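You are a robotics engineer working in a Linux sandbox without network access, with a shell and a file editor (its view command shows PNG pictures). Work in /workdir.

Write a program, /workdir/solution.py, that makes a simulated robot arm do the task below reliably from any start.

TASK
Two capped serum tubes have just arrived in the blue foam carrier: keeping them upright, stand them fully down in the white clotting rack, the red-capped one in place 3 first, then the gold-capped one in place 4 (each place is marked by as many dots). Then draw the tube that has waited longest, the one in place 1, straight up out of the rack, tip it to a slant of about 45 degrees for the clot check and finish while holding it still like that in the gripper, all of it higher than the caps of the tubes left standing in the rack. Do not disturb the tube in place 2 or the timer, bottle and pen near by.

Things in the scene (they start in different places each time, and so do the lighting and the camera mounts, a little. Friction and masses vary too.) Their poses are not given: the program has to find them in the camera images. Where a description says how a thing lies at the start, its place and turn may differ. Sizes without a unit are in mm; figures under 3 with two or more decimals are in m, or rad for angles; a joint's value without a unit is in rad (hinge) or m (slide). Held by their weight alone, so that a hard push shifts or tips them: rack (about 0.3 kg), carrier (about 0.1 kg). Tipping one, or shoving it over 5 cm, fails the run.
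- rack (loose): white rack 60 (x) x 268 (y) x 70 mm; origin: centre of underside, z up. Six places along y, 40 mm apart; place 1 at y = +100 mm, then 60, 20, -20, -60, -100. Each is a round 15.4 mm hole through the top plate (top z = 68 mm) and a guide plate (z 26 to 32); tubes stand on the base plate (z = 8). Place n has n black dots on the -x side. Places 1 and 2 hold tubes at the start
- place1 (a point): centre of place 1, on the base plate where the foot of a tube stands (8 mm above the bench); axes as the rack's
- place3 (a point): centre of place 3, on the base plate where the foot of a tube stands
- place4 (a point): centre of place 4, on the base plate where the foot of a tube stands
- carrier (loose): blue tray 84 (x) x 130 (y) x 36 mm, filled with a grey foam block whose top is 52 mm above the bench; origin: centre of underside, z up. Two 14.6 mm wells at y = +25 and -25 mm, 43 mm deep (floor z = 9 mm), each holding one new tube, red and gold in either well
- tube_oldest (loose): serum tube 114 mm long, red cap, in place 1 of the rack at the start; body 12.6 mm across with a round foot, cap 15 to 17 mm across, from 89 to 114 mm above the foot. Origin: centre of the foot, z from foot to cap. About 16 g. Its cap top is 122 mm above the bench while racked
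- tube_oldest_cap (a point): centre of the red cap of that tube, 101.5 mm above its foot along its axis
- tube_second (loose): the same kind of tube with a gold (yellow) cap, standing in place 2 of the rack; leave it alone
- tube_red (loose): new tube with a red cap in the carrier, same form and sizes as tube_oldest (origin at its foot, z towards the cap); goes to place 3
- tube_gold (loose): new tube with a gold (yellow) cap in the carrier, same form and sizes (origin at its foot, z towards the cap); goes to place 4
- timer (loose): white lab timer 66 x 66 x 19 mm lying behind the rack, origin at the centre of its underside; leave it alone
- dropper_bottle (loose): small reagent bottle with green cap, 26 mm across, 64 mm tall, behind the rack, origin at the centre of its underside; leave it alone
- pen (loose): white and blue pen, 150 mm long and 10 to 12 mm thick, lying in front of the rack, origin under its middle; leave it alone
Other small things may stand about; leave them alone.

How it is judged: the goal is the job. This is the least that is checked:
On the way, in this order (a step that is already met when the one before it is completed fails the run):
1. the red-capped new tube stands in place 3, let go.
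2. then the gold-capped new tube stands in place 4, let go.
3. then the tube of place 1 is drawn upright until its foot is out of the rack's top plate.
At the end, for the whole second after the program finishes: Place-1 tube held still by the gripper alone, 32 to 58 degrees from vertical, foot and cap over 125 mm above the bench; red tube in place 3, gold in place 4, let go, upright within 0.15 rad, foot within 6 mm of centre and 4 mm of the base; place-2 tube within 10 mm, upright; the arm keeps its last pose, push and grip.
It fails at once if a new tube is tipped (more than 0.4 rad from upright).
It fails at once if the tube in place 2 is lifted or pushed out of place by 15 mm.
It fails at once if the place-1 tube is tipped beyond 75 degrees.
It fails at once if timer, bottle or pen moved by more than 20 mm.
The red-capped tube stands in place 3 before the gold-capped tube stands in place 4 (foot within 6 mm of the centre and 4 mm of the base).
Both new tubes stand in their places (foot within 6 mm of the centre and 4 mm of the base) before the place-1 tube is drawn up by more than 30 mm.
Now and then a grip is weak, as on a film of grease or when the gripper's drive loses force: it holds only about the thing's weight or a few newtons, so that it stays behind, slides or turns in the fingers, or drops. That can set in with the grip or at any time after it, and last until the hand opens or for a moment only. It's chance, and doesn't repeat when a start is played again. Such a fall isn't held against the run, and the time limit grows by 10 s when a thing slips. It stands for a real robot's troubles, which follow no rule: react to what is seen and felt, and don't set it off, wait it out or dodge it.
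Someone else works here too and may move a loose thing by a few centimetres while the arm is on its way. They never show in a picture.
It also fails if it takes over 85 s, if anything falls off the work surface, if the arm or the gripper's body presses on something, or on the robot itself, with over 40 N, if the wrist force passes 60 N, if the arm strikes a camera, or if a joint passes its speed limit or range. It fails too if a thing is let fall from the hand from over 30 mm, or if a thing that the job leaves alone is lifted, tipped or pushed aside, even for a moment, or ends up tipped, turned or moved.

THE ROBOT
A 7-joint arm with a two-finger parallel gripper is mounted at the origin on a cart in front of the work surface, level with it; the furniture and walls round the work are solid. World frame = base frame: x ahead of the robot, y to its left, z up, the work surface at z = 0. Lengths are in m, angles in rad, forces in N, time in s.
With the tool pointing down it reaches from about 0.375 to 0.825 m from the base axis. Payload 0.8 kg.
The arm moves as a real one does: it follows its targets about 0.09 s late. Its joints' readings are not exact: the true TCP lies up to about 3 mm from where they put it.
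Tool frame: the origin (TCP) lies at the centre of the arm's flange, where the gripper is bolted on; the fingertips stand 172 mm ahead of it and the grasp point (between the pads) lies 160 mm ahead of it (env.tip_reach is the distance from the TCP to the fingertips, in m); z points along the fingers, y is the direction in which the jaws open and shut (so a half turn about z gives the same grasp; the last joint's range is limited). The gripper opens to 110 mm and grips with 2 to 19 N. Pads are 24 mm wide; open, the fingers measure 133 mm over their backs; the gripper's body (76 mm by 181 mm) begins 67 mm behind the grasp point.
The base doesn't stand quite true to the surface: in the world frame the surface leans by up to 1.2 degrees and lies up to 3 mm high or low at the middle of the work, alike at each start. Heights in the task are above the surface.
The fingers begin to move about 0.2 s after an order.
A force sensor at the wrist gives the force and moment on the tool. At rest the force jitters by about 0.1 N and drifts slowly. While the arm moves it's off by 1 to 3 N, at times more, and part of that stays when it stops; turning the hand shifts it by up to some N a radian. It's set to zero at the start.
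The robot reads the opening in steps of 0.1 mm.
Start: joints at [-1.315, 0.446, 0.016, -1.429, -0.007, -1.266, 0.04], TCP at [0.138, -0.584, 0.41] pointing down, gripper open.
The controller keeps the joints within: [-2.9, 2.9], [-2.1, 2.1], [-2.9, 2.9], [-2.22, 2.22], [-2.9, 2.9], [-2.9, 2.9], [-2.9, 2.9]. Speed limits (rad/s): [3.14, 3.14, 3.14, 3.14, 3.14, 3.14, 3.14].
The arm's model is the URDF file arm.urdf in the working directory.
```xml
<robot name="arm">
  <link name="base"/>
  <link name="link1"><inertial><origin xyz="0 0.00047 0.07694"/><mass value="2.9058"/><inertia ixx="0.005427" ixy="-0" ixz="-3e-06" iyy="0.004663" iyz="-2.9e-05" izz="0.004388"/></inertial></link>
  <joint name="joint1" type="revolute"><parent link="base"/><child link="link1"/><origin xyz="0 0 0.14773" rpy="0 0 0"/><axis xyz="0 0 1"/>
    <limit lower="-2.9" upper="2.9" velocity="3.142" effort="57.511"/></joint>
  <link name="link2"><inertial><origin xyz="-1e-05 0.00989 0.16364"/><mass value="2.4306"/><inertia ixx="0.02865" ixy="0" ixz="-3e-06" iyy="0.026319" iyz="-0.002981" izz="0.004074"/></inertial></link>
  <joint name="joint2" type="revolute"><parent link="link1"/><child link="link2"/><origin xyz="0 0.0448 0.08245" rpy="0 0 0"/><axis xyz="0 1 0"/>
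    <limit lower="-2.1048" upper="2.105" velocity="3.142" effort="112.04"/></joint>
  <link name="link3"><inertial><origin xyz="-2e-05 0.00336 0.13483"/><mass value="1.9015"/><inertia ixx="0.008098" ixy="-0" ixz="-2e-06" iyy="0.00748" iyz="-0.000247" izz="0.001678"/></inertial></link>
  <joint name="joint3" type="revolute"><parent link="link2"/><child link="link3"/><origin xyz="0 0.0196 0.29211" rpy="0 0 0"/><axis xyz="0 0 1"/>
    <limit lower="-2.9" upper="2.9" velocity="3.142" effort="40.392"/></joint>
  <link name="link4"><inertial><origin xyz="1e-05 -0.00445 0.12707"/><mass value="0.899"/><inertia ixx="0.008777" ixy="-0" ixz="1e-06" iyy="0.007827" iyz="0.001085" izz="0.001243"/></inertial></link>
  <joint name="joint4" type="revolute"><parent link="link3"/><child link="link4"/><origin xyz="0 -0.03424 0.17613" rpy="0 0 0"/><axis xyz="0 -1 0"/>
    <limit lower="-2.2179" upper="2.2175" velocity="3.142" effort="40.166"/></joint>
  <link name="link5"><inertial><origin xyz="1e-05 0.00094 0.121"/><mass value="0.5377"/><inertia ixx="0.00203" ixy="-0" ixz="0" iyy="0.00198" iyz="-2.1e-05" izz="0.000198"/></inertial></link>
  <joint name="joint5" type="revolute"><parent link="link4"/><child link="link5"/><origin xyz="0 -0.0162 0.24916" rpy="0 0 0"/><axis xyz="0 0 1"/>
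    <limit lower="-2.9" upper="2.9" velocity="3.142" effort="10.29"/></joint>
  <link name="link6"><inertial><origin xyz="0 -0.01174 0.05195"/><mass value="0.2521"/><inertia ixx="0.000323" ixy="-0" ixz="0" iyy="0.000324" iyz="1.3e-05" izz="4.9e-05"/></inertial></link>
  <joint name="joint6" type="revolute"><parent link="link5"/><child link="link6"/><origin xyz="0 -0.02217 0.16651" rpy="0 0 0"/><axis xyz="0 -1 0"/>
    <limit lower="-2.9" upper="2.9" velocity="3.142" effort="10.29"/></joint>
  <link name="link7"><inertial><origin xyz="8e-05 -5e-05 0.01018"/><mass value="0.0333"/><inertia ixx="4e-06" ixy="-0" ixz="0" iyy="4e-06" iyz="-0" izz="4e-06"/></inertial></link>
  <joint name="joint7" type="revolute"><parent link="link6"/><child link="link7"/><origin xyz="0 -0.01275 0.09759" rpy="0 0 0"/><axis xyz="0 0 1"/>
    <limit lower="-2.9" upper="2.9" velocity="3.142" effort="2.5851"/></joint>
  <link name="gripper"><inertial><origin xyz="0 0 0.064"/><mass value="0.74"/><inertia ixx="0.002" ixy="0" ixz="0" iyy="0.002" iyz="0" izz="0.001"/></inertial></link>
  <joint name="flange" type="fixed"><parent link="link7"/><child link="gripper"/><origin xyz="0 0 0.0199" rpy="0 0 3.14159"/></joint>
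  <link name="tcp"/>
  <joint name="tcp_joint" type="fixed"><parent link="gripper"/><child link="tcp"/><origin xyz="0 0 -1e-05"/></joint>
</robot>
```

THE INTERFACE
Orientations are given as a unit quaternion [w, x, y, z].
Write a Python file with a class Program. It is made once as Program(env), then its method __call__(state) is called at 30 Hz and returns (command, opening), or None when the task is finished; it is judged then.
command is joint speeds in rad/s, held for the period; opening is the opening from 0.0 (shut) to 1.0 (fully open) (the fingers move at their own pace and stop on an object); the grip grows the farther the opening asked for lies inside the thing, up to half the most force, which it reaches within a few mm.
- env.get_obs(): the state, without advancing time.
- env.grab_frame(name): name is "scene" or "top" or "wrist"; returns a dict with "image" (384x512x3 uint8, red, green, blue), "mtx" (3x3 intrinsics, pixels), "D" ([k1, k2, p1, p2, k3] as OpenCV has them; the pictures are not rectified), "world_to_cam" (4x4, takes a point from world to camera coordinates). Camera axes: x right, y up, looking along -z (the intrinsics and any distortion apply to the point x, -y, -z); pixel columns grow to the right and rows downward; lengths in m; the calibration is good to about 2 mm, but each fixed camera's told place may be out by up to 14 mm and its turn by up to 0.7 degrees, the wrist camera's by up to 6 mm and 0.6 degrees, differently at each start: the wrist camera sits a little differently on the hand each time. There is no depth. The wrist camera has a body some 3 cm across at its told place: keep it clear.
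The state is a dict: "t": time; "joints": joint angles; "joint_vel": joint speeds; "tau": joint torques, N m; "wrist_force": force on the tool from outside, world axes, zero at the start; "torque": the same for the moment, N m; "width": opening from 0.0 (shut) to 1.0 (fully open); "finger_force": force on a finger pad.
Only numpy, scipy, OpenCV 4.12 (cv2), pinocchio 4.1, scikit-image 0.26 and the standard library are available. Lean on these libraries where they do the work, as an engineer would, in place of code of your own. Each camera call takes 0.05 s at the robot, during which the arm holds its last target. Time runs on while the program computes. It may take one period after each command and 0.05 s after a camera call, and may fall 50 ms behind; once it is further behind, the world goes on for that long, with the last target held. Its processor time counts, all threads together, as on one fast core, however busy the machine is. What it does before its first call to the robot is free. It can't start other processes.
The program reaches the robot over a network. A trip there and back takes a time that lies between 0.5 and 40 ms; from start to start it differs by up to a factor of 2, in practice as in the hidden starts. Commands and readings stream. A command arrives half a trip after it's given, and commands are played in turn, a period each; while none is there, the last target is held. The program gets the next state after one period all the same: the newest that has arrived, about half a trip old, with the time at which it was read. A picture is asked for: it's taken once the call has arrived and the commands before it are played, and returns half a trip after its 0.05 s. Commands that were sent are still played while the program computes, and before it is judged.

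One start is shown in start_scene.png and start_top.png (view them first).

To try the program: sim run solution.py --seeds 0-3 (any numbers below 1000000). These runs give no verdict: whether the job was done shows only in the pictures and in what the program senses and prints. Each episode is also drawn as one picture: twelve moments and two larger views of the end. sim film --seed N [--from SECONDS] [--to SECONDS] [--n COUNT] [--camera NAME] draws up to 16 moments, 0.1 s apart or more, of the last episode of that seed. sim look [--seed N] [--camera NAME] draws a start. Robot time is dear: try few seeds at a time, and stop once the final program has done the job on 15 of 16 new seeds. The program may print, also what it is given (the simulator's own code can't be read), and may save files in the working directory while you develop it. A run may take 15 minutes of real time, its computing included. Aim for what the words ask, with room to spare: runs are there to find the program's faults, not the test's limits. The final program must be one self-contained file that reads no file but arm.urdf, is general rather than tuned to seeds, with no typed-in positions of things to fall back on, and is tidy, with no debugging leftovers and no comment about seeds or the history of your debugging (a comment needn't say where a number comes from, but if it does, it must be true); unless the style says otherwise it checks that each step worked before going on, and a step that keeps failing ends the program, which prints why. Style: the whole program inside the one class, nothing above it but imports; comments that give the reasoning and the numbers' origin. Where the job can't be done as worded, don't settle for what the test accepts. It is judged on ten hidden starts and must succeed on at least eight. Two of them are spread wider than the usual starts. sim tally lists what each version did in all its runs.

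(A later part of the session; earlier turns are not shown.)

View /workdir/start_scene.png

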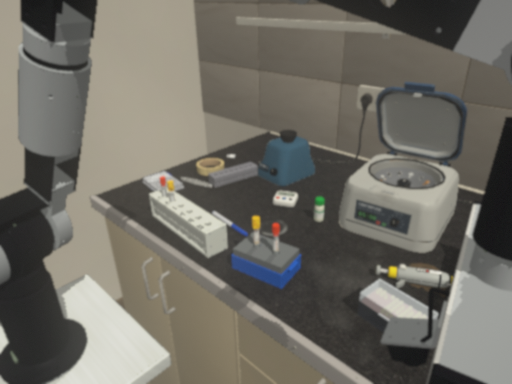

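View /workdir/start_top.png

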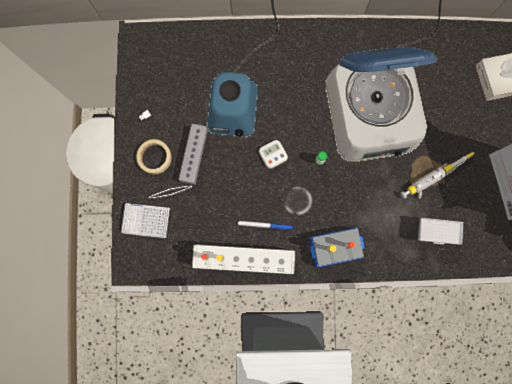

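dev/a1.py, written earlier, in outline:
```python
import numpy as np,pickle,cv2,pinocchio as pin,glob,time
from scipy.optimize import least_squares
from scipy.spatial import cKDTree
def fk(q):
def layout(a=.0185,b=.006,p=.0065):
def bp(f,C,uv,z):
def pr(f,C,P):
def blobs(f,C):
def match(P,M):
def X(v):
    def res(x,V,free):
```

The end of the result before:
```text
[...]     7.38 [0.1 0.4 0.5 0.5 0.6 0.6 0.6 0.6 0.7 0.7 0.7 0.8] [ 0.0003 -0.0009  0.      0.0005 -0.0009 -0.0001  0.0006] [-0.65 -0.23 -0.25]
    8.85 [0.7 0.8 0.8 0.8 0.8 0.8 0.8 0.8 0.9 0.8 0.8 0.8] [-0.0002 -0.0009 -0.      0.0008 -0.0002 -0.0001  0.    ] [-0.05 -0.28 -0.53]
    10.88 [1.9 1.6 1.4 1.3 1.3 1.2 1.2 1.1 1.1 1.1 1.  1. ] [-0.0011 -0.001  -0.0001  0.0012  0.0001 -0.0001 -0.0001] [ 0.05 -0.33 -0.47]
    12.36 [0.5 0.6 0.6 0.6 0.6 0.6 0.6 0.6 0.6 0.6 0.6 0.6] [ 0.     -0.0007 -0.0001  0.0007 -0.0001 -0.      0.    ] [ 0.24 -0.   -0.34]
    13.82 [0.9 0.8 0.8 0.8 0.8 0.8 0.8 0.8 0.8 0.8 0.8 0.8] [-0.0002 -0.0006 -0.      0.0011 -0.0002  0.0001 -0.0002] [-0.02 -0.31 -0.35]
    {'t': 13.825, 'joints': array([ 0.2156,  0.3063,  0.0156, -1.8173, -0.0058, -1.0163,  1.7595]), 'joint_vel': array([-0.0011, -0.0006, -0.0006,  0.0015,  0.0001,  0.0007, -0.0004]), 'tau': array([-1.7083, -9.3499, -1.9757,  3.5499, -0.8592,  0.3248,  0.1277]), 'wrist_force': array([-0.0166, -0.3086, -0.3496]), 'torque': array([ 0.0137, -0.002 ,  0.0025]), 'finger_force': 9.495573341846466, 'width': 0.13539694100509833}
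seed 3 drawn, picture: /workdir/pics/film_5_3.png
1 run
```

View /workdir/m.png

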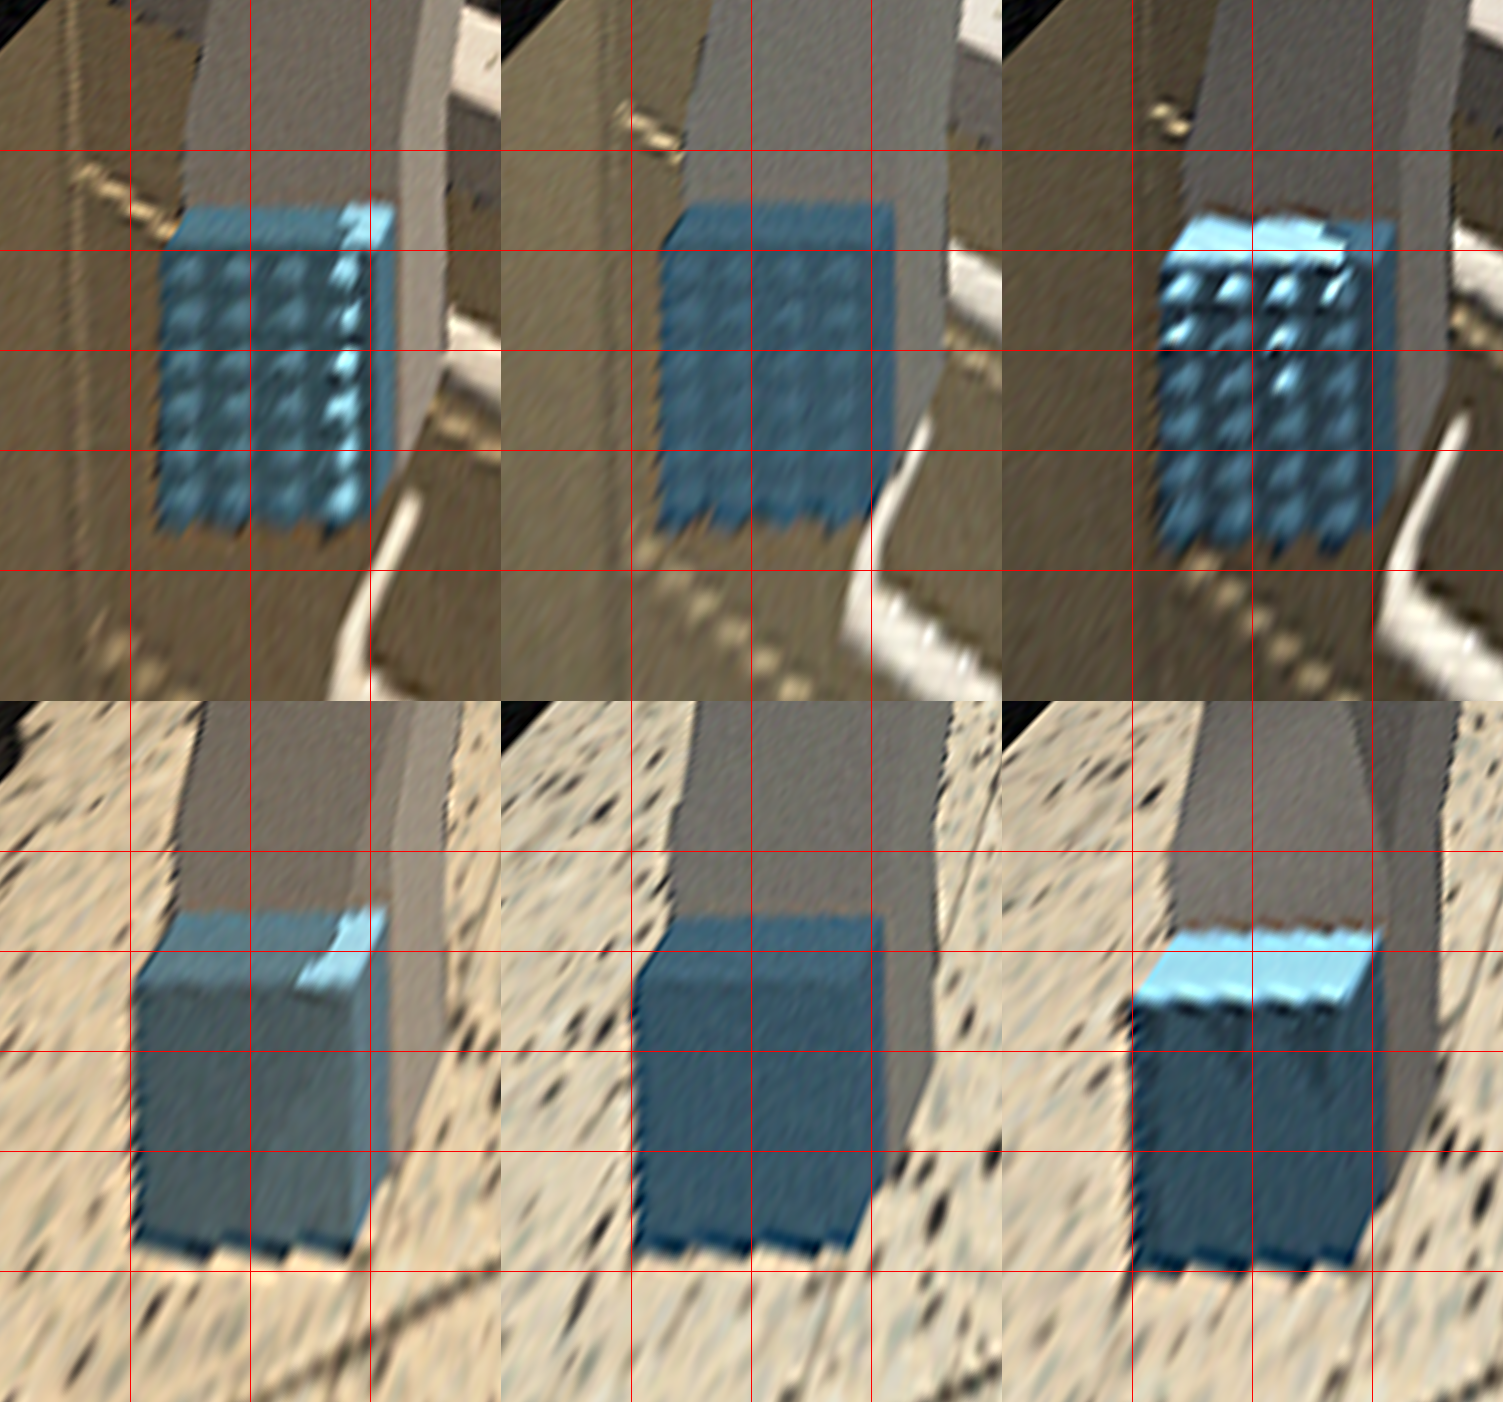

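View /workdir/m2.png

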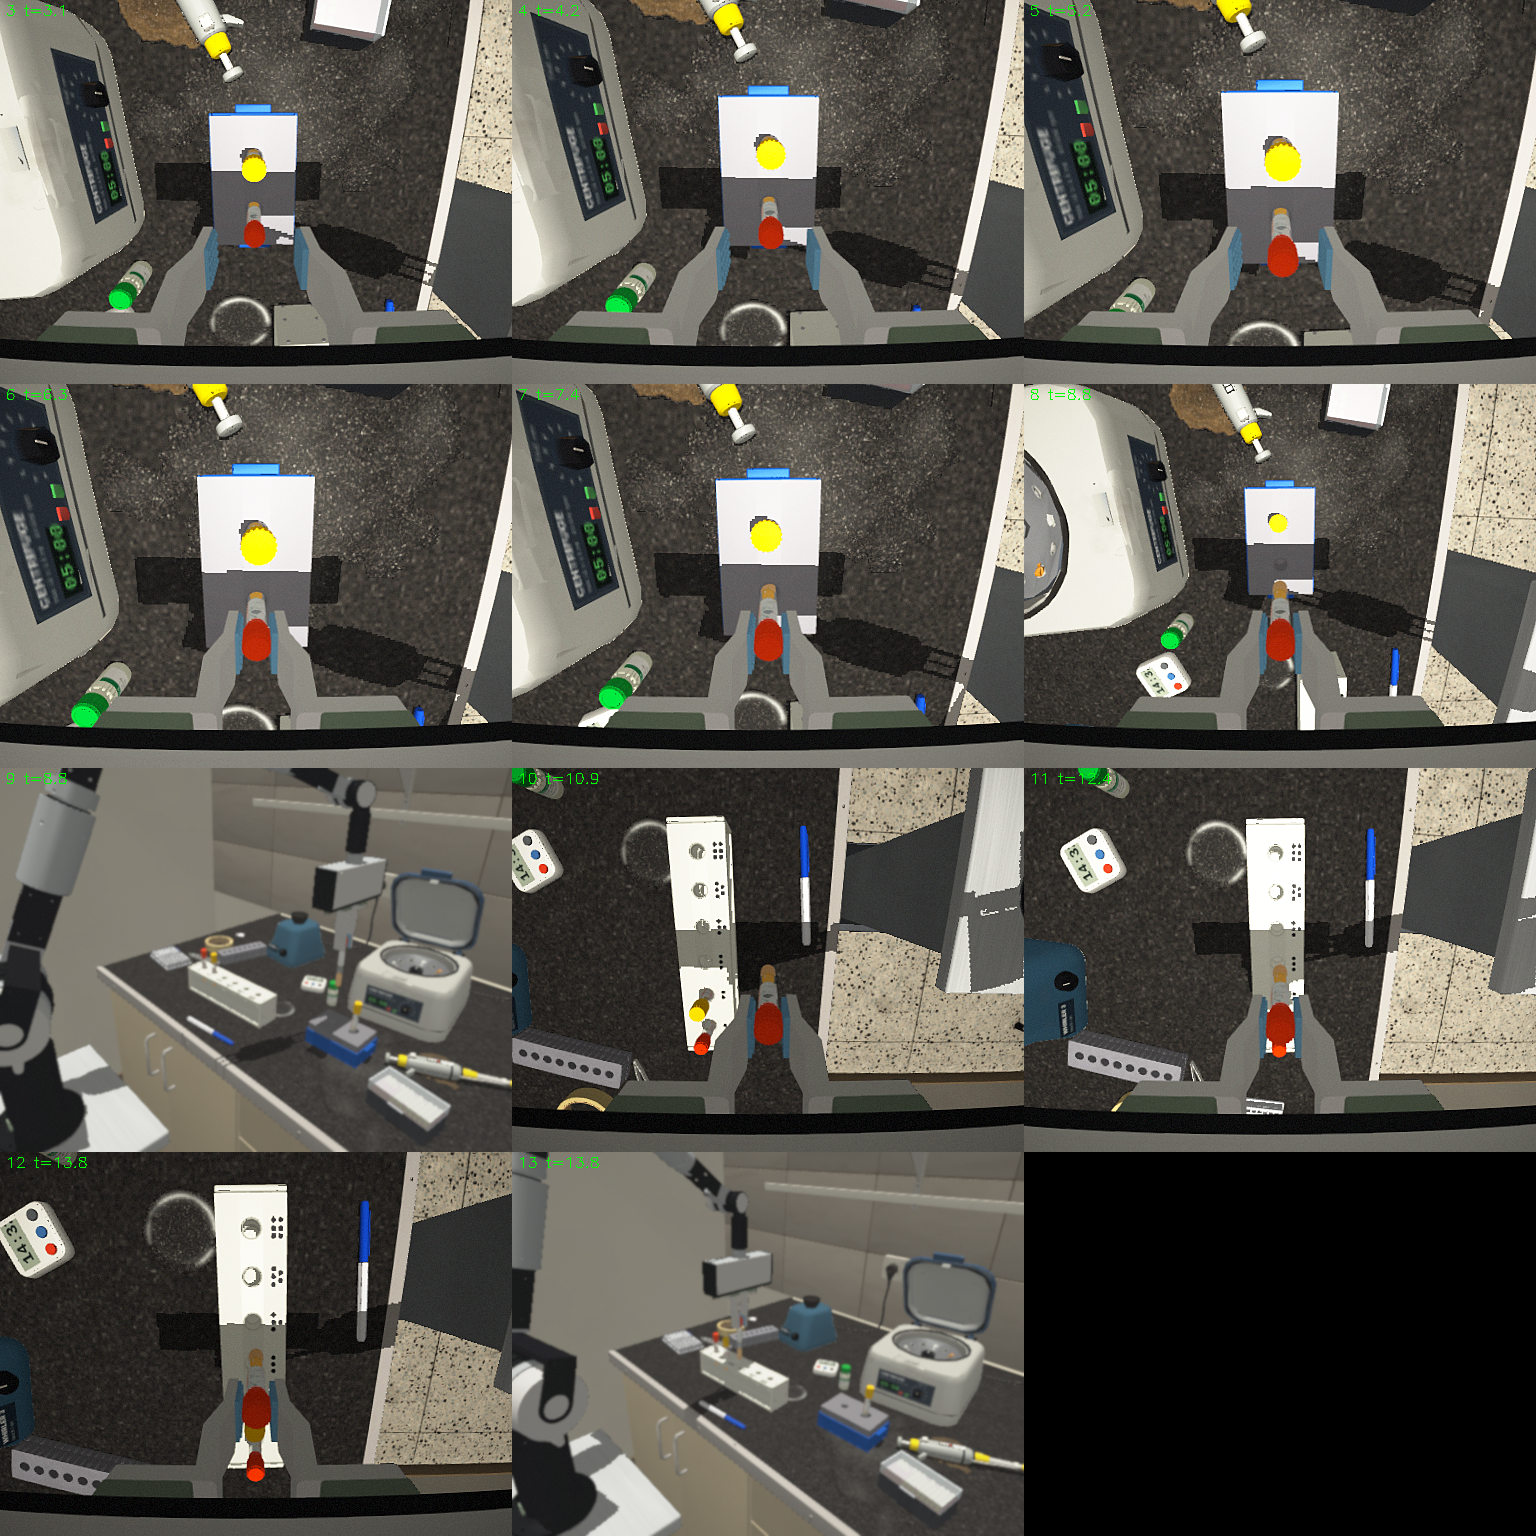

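```bash
cd /workdir; ls . dev data; python3 -c "
import numpy as np,pickle,cv2,glob
a=pickle.load(open(glob.glob('data/p2_*')[0],'rb'))
z=lambda im:cv2.resize(im[...,::-1],None,fx=8,fy=8,interpolation=cv2.INTER_NEAREST)
cv2.imwrite('m.png',np.hstack([z(a[i][1]['image'][180:300,232:282]) for i in (5,6,8,10,12)]))
np.set_printoptions(linewidth=200)
for i in (10,12):
  im=a[i][1]['image'];print(np.c_[np.arange(192,222),im[192:222,256],cv2.cvtColor(im,cv2.COLOR_RGB2HSV)[192:222,256]].T)
cv2.imwrite('m2.png',np.hstack([cv2.resize(a[9][1]['image'][150:270,290:390,::-1],None,fx=7,fy=7,interpolation=cv2.INTER_CUBIC),cv2.resize(a[13][1]['image'][130:250,170:270,::-1],None,fx=7,fy=7,interpolation=cv2.INTER_CUBIC)]))
"
```

View /workdir/m.png

View /workdir/m2.png

```text
.:
arm.urdf
data
dev
m.png
m2.png
pics
start_scene.png
start_top.png

data:
mounts.pk
p0.pkl
p1_43455.pkl
p1_55508.pkl
p1_58848.pkl
p2_55508.pkl

dev:
a0.py
a1.py
a2.py
mont.py
p0.py
p1.py
p2.py
[[192 193 194 195 196 197 198 199 200 201 202 203 204 205 206 207 208 209 210 211 212 213 214 215 216 217 218 219 220 221]
 [ 22  27  13  18  61 132 123 123 124 125 121 119 125 121 125 131 129 122 131 127 134 127 107 114 118 111 103 115 115 119]
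 [ 20  27   9  15  49  98  97  90  89  92  89  89  89  87  88  92  91  92  95  93  92  95 114 112 116 111 106 115 118 120]
 [ 19  21   9  22  30  58  57  57  56  57  55  57  51  31  26  31  34  30  35  33  32  53 105 111 110 103  99 108 112 115]
 [ 10  30   0 133  18  16  18  15  15  15  15  15  15  19  19  18  18  20  19  19  18  17  53  10  23  30  43  30  45  36]
 [ 35  57  78  81 130 143 137 137 140 139 139 133 151 190 202 195 188 192 187 189 194 149  20   7  17  18  17  16  13  11]
 [ 22  27  13  22  61 132 123 123 124 125 121 119 125 121 125 131 129 122 131 127 134 127 114 114 118 111 106 115 118 120]]
[[192 193 194 195 196 197 198 199 200 201 202 203 204 205 206 207 208 209 210 211 212 213 214 215 216 217 218 219 220 221]
 [109 112 111 111 111 110 106 112 114 111 104 113 111 112 114 122 114 121 124 119 122 115 101 101 104 104  96 101 108 103]
 [107 108 110 110  96  74  75  85  87  84  78  82  79  80  81  87  79  85  89  92  84  84 104 108 105 105 102 102 108 101]
 [ 96  95  97  98  79  43  40  54  54  54  47  50  44  31  28  34  24  37  34  32  31  46  96 101  99 100  92  98 100  98]
 [ 25  23  28  28  16  14  16  16  17  16  16  15  16  18  18  18  18  17  18  21  17  17  41  60  35  36  48  38  30  18]
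 [ 30  39  32  30  74 155 159 132 134 131 140 142 154 184 192 184 201 177 185 186 190 153  20  17  15  12  25  10  19  12]
 [109 112 111 111 111 110 106 112 114 111 104 113 111 112 114 122 114 121 124 119 122 115 104 108 105 105 102 102 108 103]]
```

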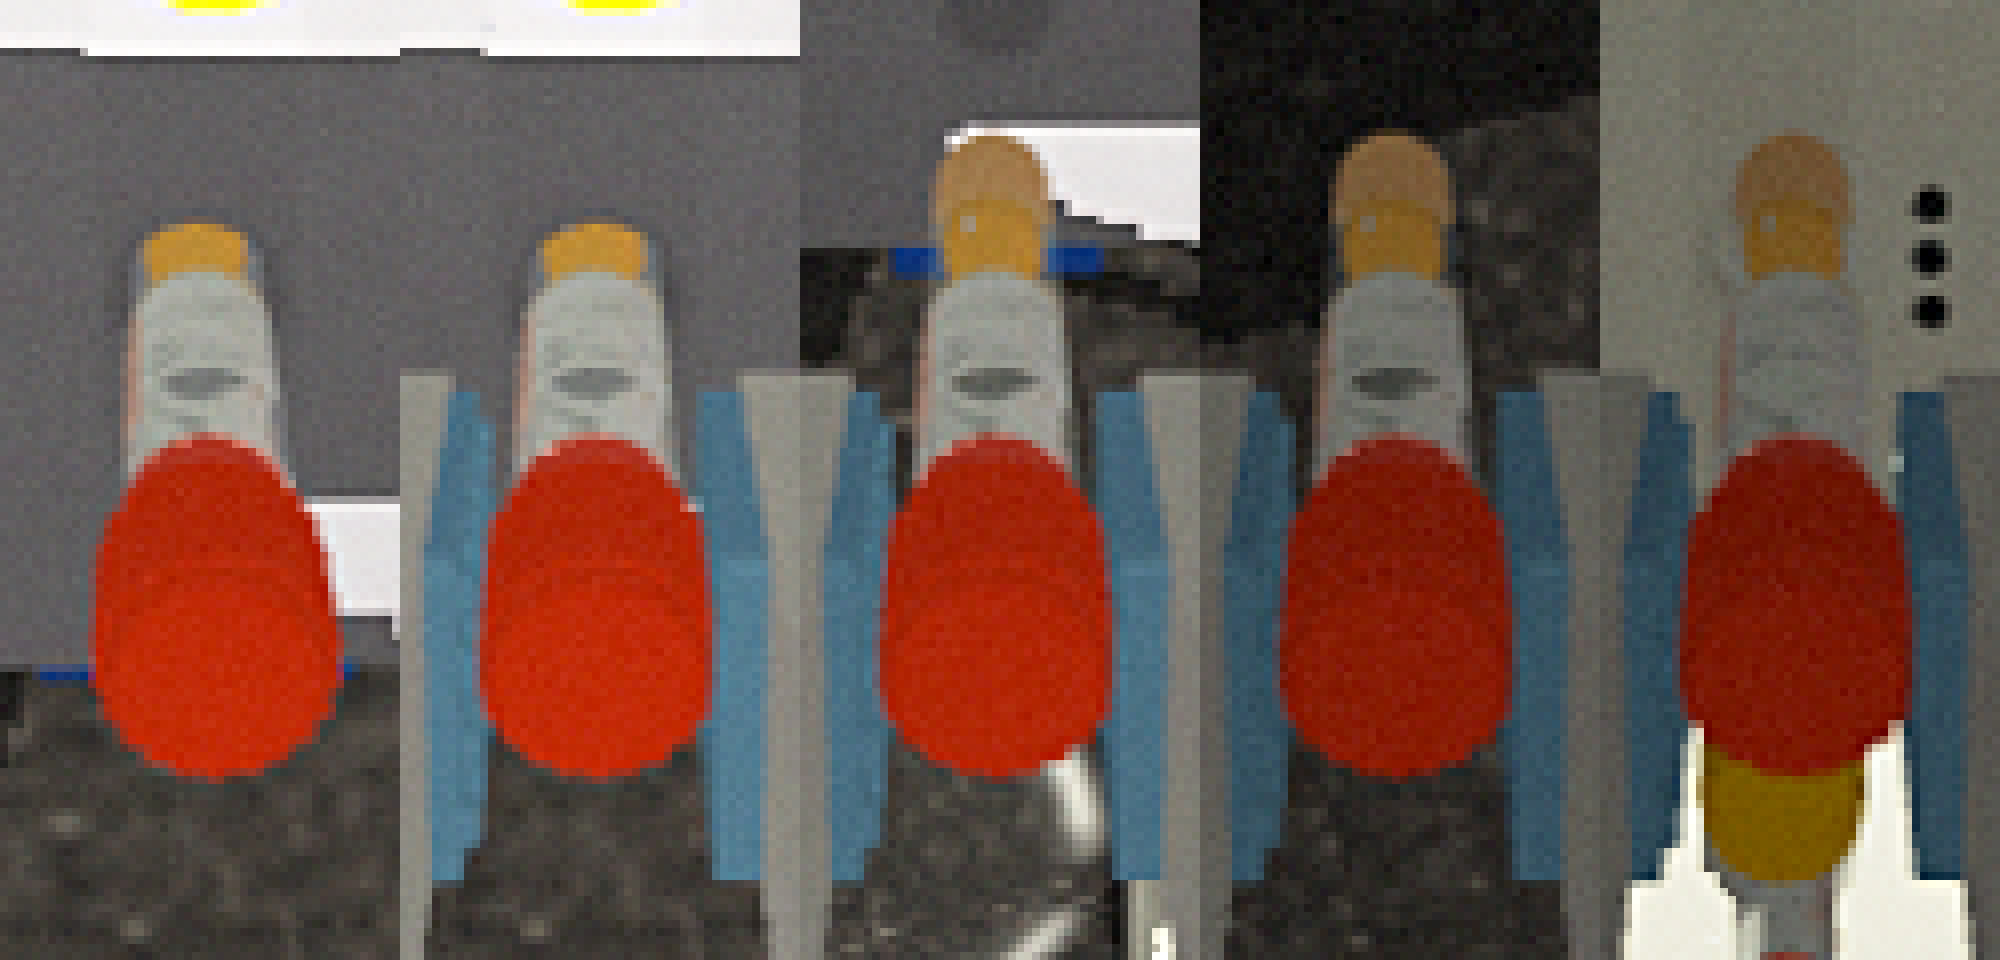

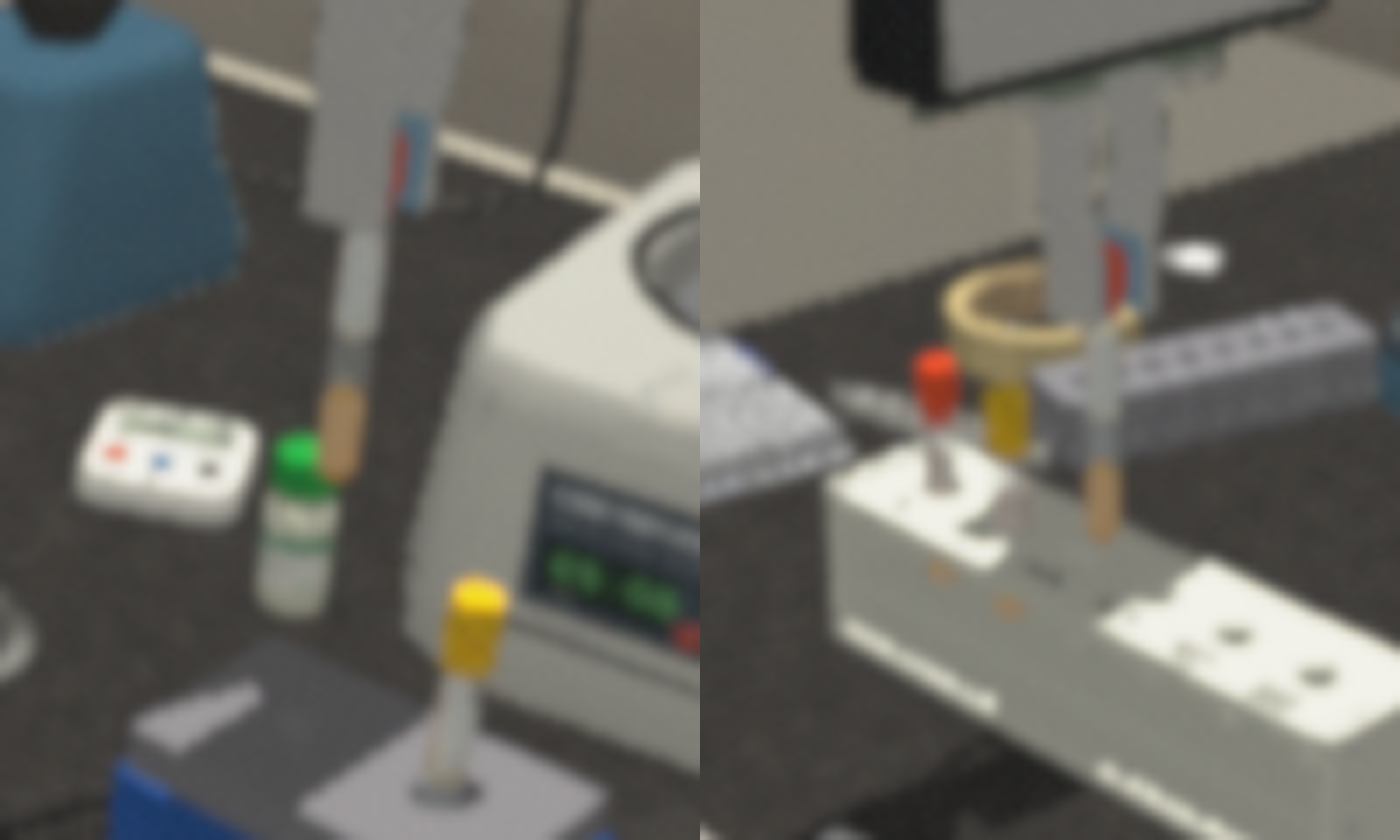

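```bash
cd /workdir; cat > dev/a3.py <<'E'
import sys;sys.path.insert(0,'dev')
from a1 import *
for fn,M in pickle.load(open('data/mounts.pk','rb')):
    o=pickle.load(open(fn,'rb'));f=o[2][1]
    M0=np.linalg.inv(fk(o[2][2]['joints']))@np.linalg.inv(o[2][1]['world_to_cam'])
    h=cv2.cvtColor(f['image'],cv2.COLOR_RGB2HSV)
    k=cv2.inRange(h,(88,55,35),(108,200,255));k=cv2.morphologyEx(k,cv2.MORPH_OPEN,np.ones((3,3)))
    for c in cv2.findContours(k,0,1)[0]:
        mo=cv2.moments(cv2.convexHull(c))
        if mo['m00']<300:continue
        uv=np.array([mo['m10'],mo['m01']])/mo['m00']
        n=cv2.undistortPoints(uv.reshape(1,1,2),f['mtx'],f['D']).ravel();r=M[:3,:3]@[n[0],-n[1],-1]
        print(fn,mo['m00'],uv,1e3*(M[:3,3]+r*(np.sign(r[1])*.0565-M[1,3])/r[1]))
    for col,rng in (('red',None),('gold',None)):
        obs=[]
        for i in (6,7,10,14):
            f=o[i][1];C=np.linalg.inv(f['world_to_cam'])@np.linalg.inv(M0)@M
            H,S,V=cv2.split(cv2.cvtColor(f['image'],cv2.COLOR_RGB2HSV))
            k=((((H<9)|(H>172)) if col=='red' else (H>16)&(H<35))&(S>150)&(V>40)).astype(np.uint8)
            n,l,s,c=cv2.connectedComponentsWithStats(k);ok=np.nonzero((s[:,4]>150)&(s[:,4]<1500))[0]
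            P=bp(f,C,c[ok],.11)
            if i==6: j=np.argmin(np.linalg.norm(c[ok]-[180,210],axis=1));p0=P[j]
            j=ok[np.argmin(np.linalg.norm(P-p0,axis=1))];pts=np.argwhere(l==j)[:,::-1]
            obs.append((f,C,pts)); 
            if i==10:print(' HSV',[np.percentile(a[l==j],[5,50,95]) for a in (H,S,V)])
        t=np.linspace(0,2*np.pi,24,endpoint=False)+.1;U=np.c_[np.cos(t),np.sin(t)]
        def res(x):
            Q=np.r_[np.c_[U*x[3],np.full(24,-.0125)],np.c_[U*x[4],np.full(24,.0125)]]+x[:3]
            return np.concatenate([(pr(f,C,Q)@U.T).max(0)-(p@U.T).max(0)-.15 for f,C,p in obs])
        r=least_squares(res,np.r_[p0,.008,.008],x_scale=.001,loss='soft_l1');print(' ',col,r.x*1e3,r.fun.std())
E
python3 dev/a3.py
```

```text
data/p1_43455.pkl 1033.5 [141.67 261.13] [  1.37 -56.5  152.43]
data/p1_43455.pkl 728.0 [356.46 262.05] [  0.64  56.5  150.91]
 HSV [array([2., 5., 6.]), array([204.2, 252. , 255. ]), array([118., 141., 180.])]
  red [400.62 279.27 106.44   5.23   7.84] 0.5698222547987883
 HSV [array([20., 21., 22.]), array([211.55, 255.  , 255.  ]), array([124., 168., 176.])]
  gold [411.33 240.77 109.12   7.79   8.05] 0.36619259631739215
data/p1_55508.pkl 1095.0 [363.41 257.6 ] [ -0.51  56.5  154.32]
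data/p1_55508.pkl 1023.0 [147.82 257.99] [  1.13 -56.5  152.51]
 HSV [array([2., 5., 7.]), array([202., 255., 255.]), array([101., 137., 255.])]
  red [486.03 184.79 109.05   5.16   7.66] 0.7856846150343687
 HSV [array([20., 22., 23.]), array([238., 255., 255.]), array([105., 119., 130.])]
  gold [487.91 145.63 109.59   7.73   8.18] 0.3975407826751316
data/p1_58848.pkl 1011.0 [361.67 263.52] [ -0.92  56.5  156.26]
data/p1_58848.pkl 959.0 [152.47 262.05] [  0.96 -56.5  154.42]
 HSV [array([0., 5., 8.]), array([211.3, 255. , 255. ]), array([ 81., 120., 255.])]
  red [633.52 164.27 108.29   5.01   7.59] 1.118739339827755
 HSV [array([20., 30., 30.]), array([208.1, 239.5, 255. ]), array([ 86., 245., 254.])]
  gold [623.8  125.99 110.58   7.84   7.84] 0.3736562573862645
```

```bash
cd /workdir; mkdir -p looks; for s in 1 2 4 5 6 7 8 9 10 11 12 13; do p=$(sim look --seed $s --camera wrist | awk '{print $2}'); mv $p looks/w$s.png; done
python3 - <<'E'
import cv2,numpy as np,glob
ims=[]
for fn in sorted(glob.glob('looks/w*.png')):
    a=cv2.imread(fn);b,g,r=cv2.split(cv2.GaussianBlur(a.astype(np.float32),(3,3),0.6))
    ch=(b-r)/(b+r+10);ref=np.median(ch[-10:]);k=((ch-ref>.09)&(g>30)).astype(np.uint8);k=cv2.morphologyEx(k,cv2.MORPH_OPEN,np.ones((3,3)))
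    L=[]
    for c in cv2.findContours(k,0,1)[0]:
        h=cv2.convexHull(c);mo=cv2.moments(h)
        if mo['m00']>300:L.append((mo['m00'],round(mo['m10']/mo['m00'],1),round(mo['m01']/mo['m00'],1)));cv2.polylines(a,[h],1,(0,0,255))
    print(fn,round(ref,2),sorted(L,key=lambda l:l[1]));ims.append(cv2.resize(np.hstack([a[210:310,110:190],a[210:310,325:405]]),None,fx=3,fy=3))
cv2.imwrite('m.png',np.vstack([np.hstack(ims[i:i+3]) for i in range(0,12,3)]))
E
```

View /workdir/m.png

```text
looks/w1.png -0.09 [(1093.0, 141.8, 261.0), (1024.0, 354.1, 260.6)]
looks/w10.png -0.08 [(751.5, 30.0, 302.1), (996.0, 145.0, 259.5), (966.5, 351.9, 258.8)]
looks/w11.png -0.05 [(953.0, 155.1, 261.4), (1029.0, 362.5, 262.6)]
looks/w12.png -0.02 [(1103.5, 145.2, 256.3), (1145.0, 363.4, 256.4)]
looks/w13.png -0.03 [(1024.5, 153.4, 258.1), (1144.5, 369.0, 259.0)]
looks/w2.png -0.04 [(999.0, 152.4, 262.2), (1049.0, 361.8, 263.5)]
looks/w4.png -0.05 [(945.0, 152.3, 251.0), (997.0, 358.7, 249.7)]
looks/w5.png -0.08 [(964.0, 152.9, 246.5), (1080.0, 363.3, 247.3)]
looks/w6.png -0.02 [(1092.0, 149.6, 260.9), (1185.5, 367.9, 260.1)]
looks/w7.png -0.04 [(1073.0, 145.4, 258.1), (1055.5, 359.4, 257.3)]
looks/w8.png -0.12 [(938.5, 6.4, 245.8), (1085.0, 145.0, 258.8), (1118.5, 357.9, 260.5)]
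looks/w9.png -0.04 [(1021.5, 152.8, 257.4), (1120.0, 367.2, 257.5)]
```

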